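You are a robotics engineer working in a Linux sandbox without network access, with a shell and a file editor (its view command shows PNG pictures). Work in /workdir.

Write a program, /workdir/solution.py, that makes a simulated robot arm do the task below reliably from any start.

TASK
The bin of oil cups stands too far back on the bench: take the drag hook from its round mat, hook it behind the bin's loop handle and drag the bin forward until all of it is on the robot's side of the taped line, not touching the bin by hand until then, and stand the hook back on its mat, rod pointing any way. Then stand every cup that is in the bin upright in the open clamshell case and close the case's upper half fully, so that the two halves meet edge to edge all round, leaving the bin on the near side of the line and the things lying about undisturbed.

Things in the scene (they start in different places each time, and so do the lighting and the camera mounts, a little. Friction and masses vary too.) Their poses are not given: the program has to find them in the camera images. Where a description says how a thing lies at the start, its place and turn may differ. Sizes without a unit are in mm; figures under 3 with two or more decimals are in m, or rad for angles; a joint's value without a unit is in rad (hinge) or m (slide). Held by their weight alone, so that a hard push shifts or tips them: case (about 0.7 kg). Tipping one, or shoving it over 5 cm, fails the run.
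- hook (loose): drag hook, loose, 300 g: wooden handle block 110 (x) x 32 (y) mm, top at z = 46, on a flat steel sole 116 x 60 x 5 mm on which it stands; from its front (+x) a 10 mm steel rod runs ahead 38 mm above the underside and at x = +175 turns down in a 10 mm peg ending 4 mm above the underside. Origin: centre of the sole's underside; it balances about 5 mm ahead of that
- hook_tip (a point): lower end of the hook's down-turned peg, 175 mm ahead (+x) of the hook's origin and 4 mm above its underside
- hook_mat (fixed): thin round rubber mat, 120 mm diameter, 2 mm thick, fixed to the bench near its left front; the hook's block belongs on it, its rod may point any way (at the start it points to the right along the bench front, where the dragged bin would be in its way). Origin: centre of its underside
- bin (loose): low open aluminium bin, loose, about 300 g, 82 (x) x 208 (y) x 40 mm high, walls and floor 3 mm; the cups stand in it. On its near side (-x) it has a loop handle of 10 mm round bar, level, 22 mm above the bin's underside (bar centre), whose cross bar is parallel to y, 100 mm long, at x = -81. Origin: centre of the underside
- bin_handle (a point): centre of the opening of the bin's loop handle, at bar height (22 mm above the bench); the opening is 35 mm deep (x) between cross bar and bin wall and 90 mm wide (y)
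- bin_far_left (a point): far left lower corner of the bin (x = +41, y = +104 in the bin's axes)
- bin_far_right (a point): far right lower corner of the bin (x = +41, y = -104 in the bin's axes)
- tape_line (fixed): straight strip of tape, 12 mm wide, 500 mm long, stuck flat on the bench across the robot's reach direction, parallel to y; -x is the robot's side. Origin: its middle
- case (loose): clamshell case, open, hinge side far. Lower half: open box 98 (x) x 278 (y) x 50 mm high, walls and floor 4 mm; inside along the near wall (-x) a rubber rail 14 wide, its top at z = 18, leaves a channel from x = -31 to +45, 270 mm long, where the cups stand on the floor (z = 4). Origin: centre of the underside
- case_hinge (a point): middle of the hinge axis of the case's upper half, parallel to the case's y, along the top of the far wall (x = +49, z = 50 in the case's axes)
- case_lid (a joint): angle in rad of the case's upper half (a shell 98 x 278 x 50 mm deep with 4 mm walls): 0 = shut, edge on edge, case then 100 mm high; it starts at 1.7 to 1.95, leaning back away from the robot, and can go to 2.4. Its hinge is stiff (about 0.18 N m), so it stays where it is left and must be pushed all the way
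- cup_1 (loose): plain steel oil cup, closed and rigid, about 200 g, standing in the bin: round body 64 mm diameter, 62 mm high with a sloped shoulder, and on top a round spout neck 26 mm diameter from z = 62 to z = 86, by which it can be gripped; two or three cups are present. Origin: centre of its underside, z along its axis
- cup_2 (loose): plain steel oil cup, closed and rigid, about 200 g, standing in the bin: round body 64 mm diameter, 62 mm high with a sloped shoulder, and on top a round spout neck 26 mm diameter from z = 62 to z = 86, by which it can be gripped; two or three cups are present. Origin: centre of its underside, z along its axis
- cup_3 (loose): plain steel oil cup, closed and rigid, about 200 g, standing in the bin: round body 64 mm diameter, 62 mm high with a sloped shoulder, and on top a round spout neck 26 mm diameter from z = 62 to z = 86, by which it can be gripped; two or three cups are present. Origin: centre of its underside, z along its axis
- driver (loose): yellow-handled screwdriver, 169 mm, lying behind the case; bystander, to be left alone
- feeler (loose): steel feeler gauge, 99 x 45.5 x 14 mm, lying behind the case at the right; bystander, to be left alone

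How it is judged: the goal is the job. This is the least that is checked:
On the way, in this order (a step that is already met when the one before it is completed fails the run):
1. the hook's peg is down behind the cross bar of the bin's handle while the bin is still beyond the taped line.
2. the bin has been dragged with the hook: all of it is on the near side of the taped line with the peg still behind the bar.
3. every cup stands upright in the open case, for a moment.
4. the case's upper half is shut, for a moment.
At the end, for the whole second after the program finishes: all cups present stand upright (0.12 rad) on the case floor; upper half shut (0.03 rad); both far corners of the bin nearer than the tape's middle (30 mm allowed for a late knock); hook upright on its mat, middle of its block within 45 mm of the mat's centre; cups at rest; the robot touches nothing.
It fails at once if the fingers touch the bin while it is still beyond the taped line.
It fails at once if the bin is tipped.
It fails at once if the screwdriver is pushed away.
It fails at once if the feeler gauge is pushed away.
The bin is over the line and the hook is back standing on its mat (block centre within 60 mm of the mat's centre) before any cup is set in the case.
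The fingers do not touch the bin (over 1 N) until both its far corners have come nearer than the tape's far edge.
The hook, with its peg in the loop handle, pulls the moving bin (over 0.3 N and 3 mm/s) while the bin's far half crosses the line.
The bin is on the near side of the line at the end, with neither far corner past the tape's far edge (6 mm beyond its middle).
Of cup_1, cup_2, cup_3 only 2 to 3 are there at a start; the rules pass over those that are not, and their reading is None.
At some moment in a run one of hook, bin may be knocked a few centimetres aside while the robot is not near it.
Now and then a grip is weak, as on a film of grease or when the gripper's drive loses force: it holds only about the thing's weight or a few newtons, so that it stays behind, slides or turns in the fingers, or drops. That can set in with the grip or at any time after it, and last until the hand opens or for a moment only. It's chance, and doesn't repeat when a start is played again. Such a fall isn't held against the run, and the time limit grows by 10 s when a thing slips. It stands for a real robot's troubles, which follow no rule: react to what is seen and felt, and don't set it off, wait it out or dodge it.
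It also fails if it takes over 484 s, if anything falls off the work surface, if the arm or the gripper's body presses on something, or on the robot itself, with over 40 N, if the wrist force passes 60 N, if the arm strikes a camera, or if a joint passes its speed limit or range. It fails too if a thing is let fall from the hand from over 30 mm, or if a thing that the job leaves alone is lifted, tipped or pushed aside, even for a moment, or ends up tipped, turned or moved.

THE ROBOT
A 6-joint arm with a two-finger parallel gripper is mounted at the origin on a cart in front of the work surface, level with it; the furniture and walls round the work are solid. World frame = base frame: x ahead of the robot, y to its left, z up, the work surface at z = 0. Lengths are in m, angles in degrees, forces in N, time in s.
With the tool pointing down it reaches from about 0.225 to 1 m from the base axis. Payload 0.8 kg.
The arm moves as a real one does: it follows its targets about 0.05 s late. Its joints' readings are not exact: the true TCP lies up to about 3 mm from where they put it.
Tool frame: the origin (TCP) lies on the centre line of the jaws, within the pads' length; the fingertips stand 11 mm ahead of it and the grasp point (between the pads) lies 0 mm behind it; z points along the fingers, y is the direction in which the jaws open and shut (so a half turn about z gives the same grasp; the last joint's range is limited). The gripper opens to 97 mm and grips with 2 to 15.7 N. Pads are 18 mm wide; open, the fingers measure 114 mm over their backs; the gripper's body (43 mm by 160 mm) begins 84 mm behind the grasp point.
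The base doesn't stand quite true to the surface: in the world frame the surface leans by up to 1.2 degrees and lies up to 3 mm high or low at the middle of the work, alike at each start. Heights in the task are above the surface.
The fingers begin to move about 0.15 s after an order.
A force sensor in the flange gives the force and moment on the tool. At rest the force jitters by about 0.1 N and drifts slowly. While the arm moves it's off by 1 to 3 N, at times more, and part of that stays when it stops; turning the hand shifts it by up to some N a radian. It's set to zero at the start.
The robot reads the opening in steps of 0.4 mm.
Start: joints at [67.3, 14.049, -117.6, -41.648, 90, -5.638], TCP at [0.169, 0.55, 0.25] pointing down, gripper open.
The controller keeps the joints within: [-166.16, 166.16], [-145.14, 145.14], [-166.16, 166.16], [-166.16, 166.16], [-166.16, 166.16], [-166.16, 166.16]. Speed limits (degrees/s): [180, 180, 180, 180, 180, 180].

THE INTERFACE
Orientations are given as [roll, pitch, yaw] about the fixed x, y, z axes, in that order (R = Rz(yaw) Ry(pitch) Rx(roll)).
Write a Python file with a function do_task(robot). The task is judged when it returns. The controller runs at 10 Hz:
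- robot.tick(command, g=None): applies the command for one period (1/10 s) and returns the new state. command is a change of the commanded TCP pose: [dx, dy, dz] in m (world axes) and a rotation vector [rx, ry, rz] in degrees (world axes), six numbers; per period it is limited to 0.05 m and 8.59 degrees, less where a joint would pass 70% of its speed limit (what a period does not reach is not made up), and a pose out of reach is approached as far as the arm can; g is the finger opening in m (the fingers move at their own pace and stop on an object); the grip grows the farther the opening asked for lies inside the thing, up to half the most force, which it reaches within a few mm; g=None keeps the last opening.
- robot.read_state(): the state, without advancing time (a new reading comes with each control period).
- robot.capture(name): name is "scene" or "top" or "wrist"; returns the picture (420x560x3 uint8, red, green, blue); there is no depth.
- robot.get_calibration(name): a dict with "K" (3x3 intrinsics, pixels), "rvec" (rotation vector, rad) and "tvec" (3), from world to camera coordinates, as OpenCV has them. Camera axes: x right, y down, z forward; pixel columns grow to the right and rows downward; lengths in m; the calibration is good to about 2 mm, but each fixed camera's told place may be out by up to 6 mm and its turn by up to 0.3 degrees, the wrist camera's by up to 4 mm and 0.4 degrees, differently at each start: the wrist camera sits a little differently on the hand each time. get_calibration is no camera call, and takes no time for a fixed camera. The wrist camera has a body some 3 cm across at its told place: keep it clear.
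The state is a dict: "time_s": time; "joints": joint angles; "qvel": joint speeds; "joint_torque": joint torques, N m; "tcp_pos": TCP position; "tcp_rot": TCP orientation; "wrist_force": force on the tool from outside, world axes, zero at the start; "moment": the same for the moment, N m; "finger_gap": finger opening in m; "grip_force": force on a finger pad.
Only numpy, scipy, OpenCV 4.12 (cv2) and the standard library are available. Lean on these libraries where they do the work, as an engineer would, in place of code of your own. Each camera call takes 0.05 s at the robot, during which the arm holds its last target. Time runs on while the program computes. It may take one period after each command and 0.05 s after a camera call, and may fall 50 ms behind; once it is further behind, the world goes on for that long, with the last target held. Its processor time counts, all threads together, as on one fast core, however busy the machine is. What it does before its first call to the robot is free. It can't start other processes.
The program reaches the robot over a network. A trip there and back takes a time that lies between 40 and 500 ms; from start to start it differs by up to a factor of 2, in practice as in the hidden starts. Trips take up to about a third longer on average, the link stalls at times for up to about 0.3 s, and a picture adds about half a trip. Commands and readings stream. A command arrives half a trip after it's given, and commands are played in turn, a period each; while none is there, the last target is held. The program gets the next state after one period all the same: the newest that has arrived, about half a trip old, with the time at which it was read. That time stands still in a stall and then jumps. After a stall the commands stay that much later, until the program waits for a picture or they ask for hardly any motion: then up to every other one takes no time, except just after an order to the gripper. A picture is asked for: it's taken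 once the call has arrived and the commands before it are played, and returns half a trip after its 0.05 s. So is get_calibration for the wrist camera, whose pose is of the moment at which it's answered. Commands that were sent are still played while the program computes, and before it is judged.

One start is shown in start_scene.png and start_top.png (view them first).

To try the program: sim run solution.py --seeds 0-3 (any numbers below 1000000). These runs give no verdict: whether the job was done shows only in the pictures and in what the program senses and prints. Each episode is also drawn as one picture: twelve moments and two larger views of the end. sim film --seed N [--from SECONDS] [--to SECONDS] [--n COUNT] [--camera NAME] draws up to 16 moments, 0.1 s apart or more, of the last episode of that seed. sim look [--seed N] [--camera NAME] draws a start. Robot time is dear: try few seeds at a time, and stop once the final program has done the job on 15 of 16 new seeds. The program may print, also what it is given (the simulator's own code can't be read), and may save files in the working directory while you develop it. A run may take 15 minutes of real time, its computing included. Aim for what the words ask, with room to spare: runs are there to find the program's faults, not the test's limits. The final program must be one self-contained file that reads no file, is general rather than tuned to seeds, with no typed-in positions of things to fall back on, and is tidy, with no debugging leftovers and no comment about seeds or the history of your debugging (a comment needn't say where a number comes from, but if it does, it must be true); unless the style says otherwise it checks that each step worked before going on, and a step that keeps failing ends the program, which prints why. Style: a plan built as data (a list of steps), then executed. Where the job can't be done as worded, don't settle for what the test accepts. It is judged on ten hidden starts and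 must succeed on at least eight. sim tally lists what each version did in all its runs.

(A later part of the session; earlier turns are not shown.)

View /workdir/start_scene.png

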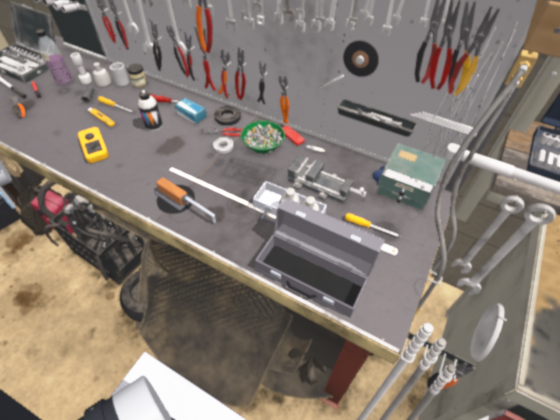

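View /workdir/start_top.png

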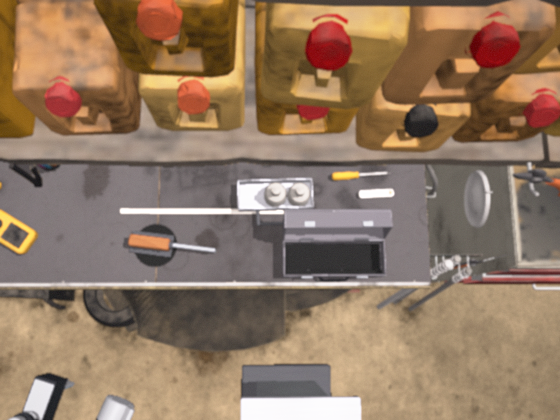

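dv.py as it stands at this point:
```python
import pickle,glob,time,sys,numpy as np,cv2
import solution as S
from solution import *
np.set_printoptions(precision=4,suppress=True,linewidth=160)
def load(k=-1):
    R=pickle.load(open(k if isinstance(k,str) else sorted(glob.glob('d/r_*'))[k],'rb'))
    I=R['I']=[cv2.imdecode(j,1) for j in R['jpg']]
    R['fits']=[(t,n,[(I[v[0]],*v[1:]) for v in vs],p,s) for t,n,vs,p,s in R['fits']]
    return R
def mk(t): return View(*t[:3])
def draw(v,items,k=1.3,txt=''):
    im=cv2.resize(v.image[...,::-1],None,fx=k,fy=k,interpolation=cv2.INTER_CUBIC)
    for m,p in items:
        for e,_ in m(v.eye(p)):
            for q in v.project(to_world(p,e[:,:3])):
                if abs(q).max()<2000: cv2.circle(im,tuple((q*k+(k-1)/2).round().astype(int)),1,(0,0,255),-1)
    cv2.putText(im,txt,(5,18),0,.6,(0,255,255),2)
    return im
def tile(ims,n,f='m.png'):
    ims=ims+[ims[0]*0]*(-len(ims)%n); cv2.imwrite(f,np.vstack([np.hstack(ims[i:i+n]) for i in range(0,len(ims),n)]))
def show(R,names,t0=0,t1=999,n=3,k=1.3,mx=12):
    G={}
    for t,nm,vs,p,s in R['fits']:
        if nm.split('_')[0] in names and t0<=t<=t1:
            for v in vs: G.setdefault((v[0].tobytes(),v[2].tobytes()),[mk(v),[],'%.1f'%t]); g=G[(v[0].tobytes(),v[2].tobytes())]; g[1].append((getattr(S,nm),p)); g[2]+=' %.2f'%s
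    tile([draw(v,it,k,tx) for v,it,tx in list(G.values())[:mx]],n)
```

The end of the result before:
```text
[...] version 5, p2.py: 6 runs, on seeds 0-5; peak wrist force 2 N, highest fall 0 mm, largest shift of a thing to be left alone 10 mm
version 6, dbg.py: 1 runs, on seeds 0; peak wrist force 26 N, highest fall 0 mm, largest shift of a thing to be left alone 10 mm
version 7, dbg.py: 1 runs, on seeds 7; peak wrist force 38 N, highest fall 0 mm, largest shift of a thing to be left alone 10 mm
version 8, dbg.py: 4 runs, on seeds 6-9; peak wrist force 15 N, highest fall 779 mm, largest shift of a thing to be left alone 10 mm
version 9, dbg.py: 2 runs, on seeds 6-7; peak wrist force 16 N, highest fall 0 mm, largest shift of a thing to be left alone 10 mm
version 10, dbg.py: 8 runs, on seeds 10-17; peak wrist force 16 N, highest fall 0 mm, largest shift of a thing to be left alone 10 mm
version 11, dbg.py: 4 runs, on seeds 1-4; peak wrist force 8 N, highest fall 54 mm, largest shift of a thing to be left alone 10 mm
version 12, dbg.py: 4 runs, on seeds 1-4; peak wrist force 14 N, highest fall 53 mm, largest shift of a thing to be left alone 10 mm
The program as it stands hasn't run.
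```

```bash
cd /workdir && sed -n 775,833p solution.py; sed -n 1098,1110p solution.py; cat t13.py; ls -t d | head -12; grep -nE "^seed|peaks|trouble|Giv|Done|END|pkl|Trace|Error|eased|INJECT" o.txt
```

```bash
cd /workdir && python3 - <<'E'
from dv import *
for f in ['d/r_1799220260145.pkl','d/r_1799220301854.pkl']:
    R=load(f); last=None
    st=R['states']
    for i,s in enumerate(st):
        if s['g'] is not None and 0.02<s['g']<0.027:
            k=min(i+7,len(st)-1)
            print('%.1f g %.2f  now %.1f %.1f later %.1f %.1f'%(s['time_s'],s['g']*1e3,s['finger_gap']*1e3,s['grip_force'],st[k]['finger_gap']*1e3,st[k]['grip_force']))
    print()
E
```

```text
    def plan_stride(self, length):
        """The rod's yaw, the place along the bar to pull at, and the bin's pose after the stride.
        A pull whose line misses the centre of friction by arm turns the bin by arm / spread^2
        per metre; that is used to keep it square to the line."""
        heading = self.drag_heading()
        cos, sin = np.cos(heading + np.radians(self.bin[5])), np.sin(heading + np.radians(self.bin[5]))
        weight_y = 0.2 * sum(cup[1] for cup in self.bin_cups) / (0.3 + 0.2 * len(self.bin_cups))
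        lever, spread = FRICTION_CENTRE_X - PEG_AT_BAR_X, np.hypot(0.038 * cos, 0.1 * sin)
        arm = np.clip(-np.radians(self.bin[5]) / 0.04, -5, 5) * spread ** 2
        peg_y = np.clip(weight_y + (arm + lever * sin) / max(cos, 0.3), -0.037, 0.037)
        turn = length * ((peg_y - weight_y) * cos - lever * sin) / spread ** 2
        centre = np.array([FRICTION_CENTRE_X, weight_y, 0.0])
        after = self.bin + leeway(-length * np.cos(heading), length * np.sin(heading), yaw=np.degrees(turn))
        after[:3] += rotation(self.bin).apply(centre) - rotation(after).apply(centre)
        return -np.degrees(heading), peg_y, after

    def hook_handle(self):
        yaw, peg_y, _ = self.plan_stride(DRAG_STRIDE)
        loop = to_world(self.bin, (PEG_IN_LOOP_X, np.clip(peg_y, -0.027, 0.027), PEG_CLEARANCE))
        passes_cups = self.peg()[0] > loop[0] + 0.02
        lift = np.array([0, 0, 0.1 if passes_cups else 0.045])
        self.move_peg(np.r_[self.peg()[:2], loop[2]] + lift, self.arm.pose[5], 0.08)
        self.move_peg(loop + lift, self.bin[5] - 60.0, 0.12)       # the block stays over the bench
        self.check_hook_in_hand()
        view = self.cameras.fixed("top")
        seen = self.track_bin(view, self.bin, anywhere=True)
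        if apart(seen, self.bin) > 0.008:
            self.bin = seen
            raise Trouble("the bin has moved since it was measured")
        self.cameras.calibrate_fixed("top", view, [(self.loaded_bin_model(), self.bin)])
        self.move_peg(loop + (0, 0, 0.035), yaw, 0.2)
        self.hooked = True
        self.move_peg(loop, yaw, 0.05)
        self.check_hook_in_hand()

    def drag_bin(self):
        """Pull in short strides along the rod, as the fingers cannot hold the hook against a
        sideways load. After each, look at the hook in the fingers and at the bin."""
        def in_loop(bin_pose, x, y):
            return to_world(bin_pose, (x, y, PEG_CLEARANCE))

        for _ in range(16):
            to_go = DRAG_MARGIN - self.bin_margin()
            if to_go < 0.004:
                return
            yaw, best_y, after = self.plan_stride(min(DRAG_STRIDE, to_go + 0.002))
            peg_y = to_local(self.bin, self.peg())[1]
            if abs(best_y - peg_y) > 0.007 or abs(yaw - self.arm.pose[5]) > 10:
                self.move_peg(in_loop(self.bin, PEG_AT_BAR_X + 0.007, peg_y), self.arm.pose[5], 0.05)
                self.move_peg(in_loop(self.bin, PEG_AT_BAR_X + 0.005, best_y), yaw, 0.15)
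                peg_y = best_y
            self.move_peg(in_loop(after, PEG_AT_BAR_X, peg_y), yaw, 0.06)
            self.check_hook_in_hand()
            self.bin = self.track_bin(self.cameras.fixed("top"), after)
            if to_local(self.bin, self.peg())[0] < PEG_AT_BAR_X - 0.016:
                raise Trouble("the bin did not follow the hook")
        if not self.bin_is_over():
            raise Trouble("the bin is not over the line")

                print(f"Giving up: '{step.name}' keeps failing: {trouble}")
                return
            index = names.index(step.retry_from or step.name)
    print("Done: bin over the line, hook on its mat, cups in the shut case.")
from dv import *
def rim(eye):
    o=rectangle(.049,.139,.05);return [(np.vstack([rectangle(.045,.135,.05,-1),o[o[:,3]<=0]]),'grey')]
for fn in sorted(glob.glob('d/r_*'))[6:]:
    R=load(fn);F=R['fits'];out=[]
    for i,(t,n,vs,p,s) in enumerate(F):
        if n=='case_model' and vs[0][2][2,3]<.6 and F[i+1][1]!=n and t<20:
            q,s=fit(rim,[mk(v) for v in vs],p,leeway(.003,.003,.008,yaw=1),.001);out.append('%s %.2f'%(((q-p)[:3]*1e3).round(1),s))
        if n=='bin_rim_model' and F[i+1][1]!=n and len(out)<3:
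            V=[mk(v).relative_to(p) for v in vs[:2]];o=[]
            for y in (-.066,0,.066):
                q,s=fit(cup_in_bin_model,V,pose_of((0,y,.003)),leeway(.008,.012),.002,.001);x='%.2f'%s
                if s>.7:q,s=fit(cup_in_bin_model,V,q,leeway(.008,.008,.008,12,12),.002,.001);x+='(%.0f,%.0f,%.0f)'%(q[2]*1e3,q[3],q[4])
                o.append(x)
            out.append(' '.join(o))
    print(' | '.join(out))
r_1799220301854.pkl
r_1799220269675.pkl
r_1799220260145.pkl
r_1799220144644.pkl
r_1799218019228.pkl
r_1799217980873.pkl
r_1799217968282.pkl
r_1799217967102.pkl
r_1799217689674.pkl
r_1799217667220.pkl
r_1799217664028.pkl
r_1799217645145.pkl
1:seed 1: ran (375.47 s, 119.51 s of it while the program computed)
2:  peaks (forces smoothed over 0.04 s; joint_speed as a share of its limit): {'wrist_N': 12.59, 'joint_speed': 0.51}
128:    INJECT drop at [0.0027 0.1145 0.153 ] [ 0.0113 -0.1786  0.148 ]
129:     125.0 s    trouble: the thing slipped out of the fingers
188:            eased 0.025088 0.007795833516865969
190:     226.7 s    trouble: the thing slipped out of the fingers
295:    Done: bin over the line, hook on its mat, cups in the shut case.
296:    END margin 0.024 hook-mat 0.002 bin [ 0.5817  0.1434 -0.001   0.2824] case [ 0.602  -0.147  -0.0055  6.4623] cups [array([ 0.0065, -0.082 ]), array([ 0.0065, -0.001 ]), array([0.012 , 0.0935])]
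297:    d/r_1799220269675.pkl
298:seed 2: ran (366.4 s, 89.35 s of it while the program computed)
299:  peaks (forces smoothed over 0.04 s; joint_speed as a share of its limit): {'wrist_N': 5.68, 'joint_speed': 0.51}
423:    INJECT drop at [0.0022 0.1821 0.1535] [-0.0214 -0.0994  0.148 ]
424:     123.3 s    trouble: the thing slipped out of the fingers
484:            eased 0.025088 0.9333819016632106
486:     217.3 s    trouble: the thing slipped out of the fingers
540:            eased 0.025088 0.14301826106503768
542:     298.3 s    trouble: the thing slipped out of the fingers
590:            eased 0.024696 1.6847896664694417
592:     361.8 s    trouble: the thing slipped out of the fingers
593:    Giving up: 'stand cup 1 in the case' keeps failing: the thing slipped out of the fingers
594:    END margin 0.026 hook-mat 0.002 bin [ 0.5778  0.1537 -0.0005  3.5126] case [ 0.5425 -0.128  -0.0065 -5.7237] cups []
595:    d/r_1799220301854.pkl
596:seed 3: ran (350.66 s, 94.6 s of it while the program computed)
597:  peaks (forces smoothed over 0.04 s; joint_speed as a share of its limit): {'wrist_N': 7.2, 'joint_speed': 0.54}
726:    INJECT drop at [0.0064 0.2554 0.1535] [ 0.0034 -0.0876  0.148 ]
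727:     135.0 s    trouble: the thing slipped out of the fingers
773:            eased 0.024696 0.9050287494028453
775:     203.4 s    trouble: the thing slipped out of the fingers
821:            eased 0.024696 0.8292350913689006
823:     272.4 s    trouble: the thing slipped out of the fingers
869:            eased 0.024696 0.8514577090681996
871:     346.0 s    trouble: the thing slipped out of the fingers
872:    Giving up: 'stand cup 1 in the case' keeps failing: the thing slipped out of the fingers
873:    END margin 0.025 hook-mat 0.003 bin [ 0.5763  0.1565 -0.001  -1.9098] case [ 0.576  -0.1865 -0.0065  1.2925] cups []
874:    d/r_1799220260145.pkl
875:seed 4: ran (278.57 s, 82.74 s of it while the program computed)
876:  peaks (forces smoothed over 0.04 s; joint_speed as a share of its limit): {'wrist_N': 14.15, 'joint_speed': 0.5}
1005:    INJECT drop at [0.0029 0.0991 0.1535] [ 0.0272 -0.1673  0.148 ]
1006:     129.2 s    trouble: the thing slipped out of the fingers
1107:    Done: bin over the line, hook on its mat, cups in the shut case.
1108:    END margin 0.027 hook-mat 0.005 bin [ 0.5746  0.1616 -0.002   1.818 ] case [ 0.597  -0.1035 -0.006  -5.5391] cups [array([0.007 , 0.0565]), array([ 0.007, -0.084]), array([ 0.0075, -0.0165])]
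1109:    d/r_1799220144644.pkl
1110:seed 1 drawn, picture: /workdir/pics/film_46_1.png
1111:seed 2 drawn, picture: /workdir/pics/film_46_2.png
1112:seed 3 drawn, picture: /workdir/pics/film_46_3.png
1113:seed 4 drawn, picture: /workdir/pics/film_46_4.png
```

```text
190.3 g 22.70  now 24.3 7.8 later 24.3 7.8
191.5 g 23.10  now 24.3 7.8 later 24.3 7.8
192.7 g 23.50  now 24.3 7.8 later 24.3 7.8
194.0 g 23.90  now 24.3 7.8 later 24.3 7.8
195.2 g 24.30  now 24.3 7.8 later 24.3 7.3
196.4 g 24.70  now 24.3 7.3 later 24.7 0.9
259.2 g 22.70  now 24.3 7.8 later 24.3 7.8
260.4 g 23.10  now 24.3 7.8 later 24.3 7.8
261.6 g 23.50  now 24.3 7.8 later 24.3 7.8
262.8 g 23.90  now 24.3 7.8 later 24.3 7.8
264.1 g 24.30  now 24.3 7.8 later 24.3 7.1
265.5 g 24.70  now 24.3 7.1 later 24.7 0.8
332.9 g 22.70  now 24.3 7.8 later 24.3 7.8
334.2 g 23.10  now 24.3 7.8 later 24.3 7.8
335.2 g 23.50  now 24.3 7.8 later 24.3 7.8
336.5 g 23.90  now 24.3 7.8 later 24.3 7.8
337.8 g 24.30  now 24.3 7.8 later 24.3 6.8
339.0 g 24.70  now 24.3 6.8 later 24.7 0.9

204.9 g 23.10  now 24.7 7.8 later 24.7 7.8
206.2 g 23.50  now 24.7 7.8 later 24.7 7.8
207.4 g 23.90  now 24.7 7.8 later 24.7 7.8
208.6 g 24.30  now 24.7 7.8 later 24.7 7.8
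209.7 g 24.70  now 24.7 7.8 later 24.7 5.6
210.9 g 25.10  now 24.7 5.6 later 25.1 0.9
285.6 g 23.10  now 24.7 7.8 later 24.7 7.8
286.9 g 23.50  now 24.7 7.8 later 24.7 7.8
288.2 g 23.90  now 24.7 7.8 later 24.7 7.8
289.4 g 24.30  now 24.7 7.8 later 24.7 7.8
290.6 g 24.70  now 24.7 7.8 later 24.7 3.3
291.9 g 25.10  now 24.7 3.3 later 25.1 0.1
349.3 g 22.70  now 24.3 7.8 later 24.3 7.8
350.5 g 23.10  now 24.3 7.8 later 24.3 7.8
351.8 g 23.50  now 24.3 7.8 later 24.3 7.8
353.0 g 23.90  now 24.3 7.8 later 24.3 7.8
354.2 g 24.30  now 24.3 7.8 later 24.3 7.8
355.5 g 24.70  now 24.3 7.8 later 24.7 1.7
```

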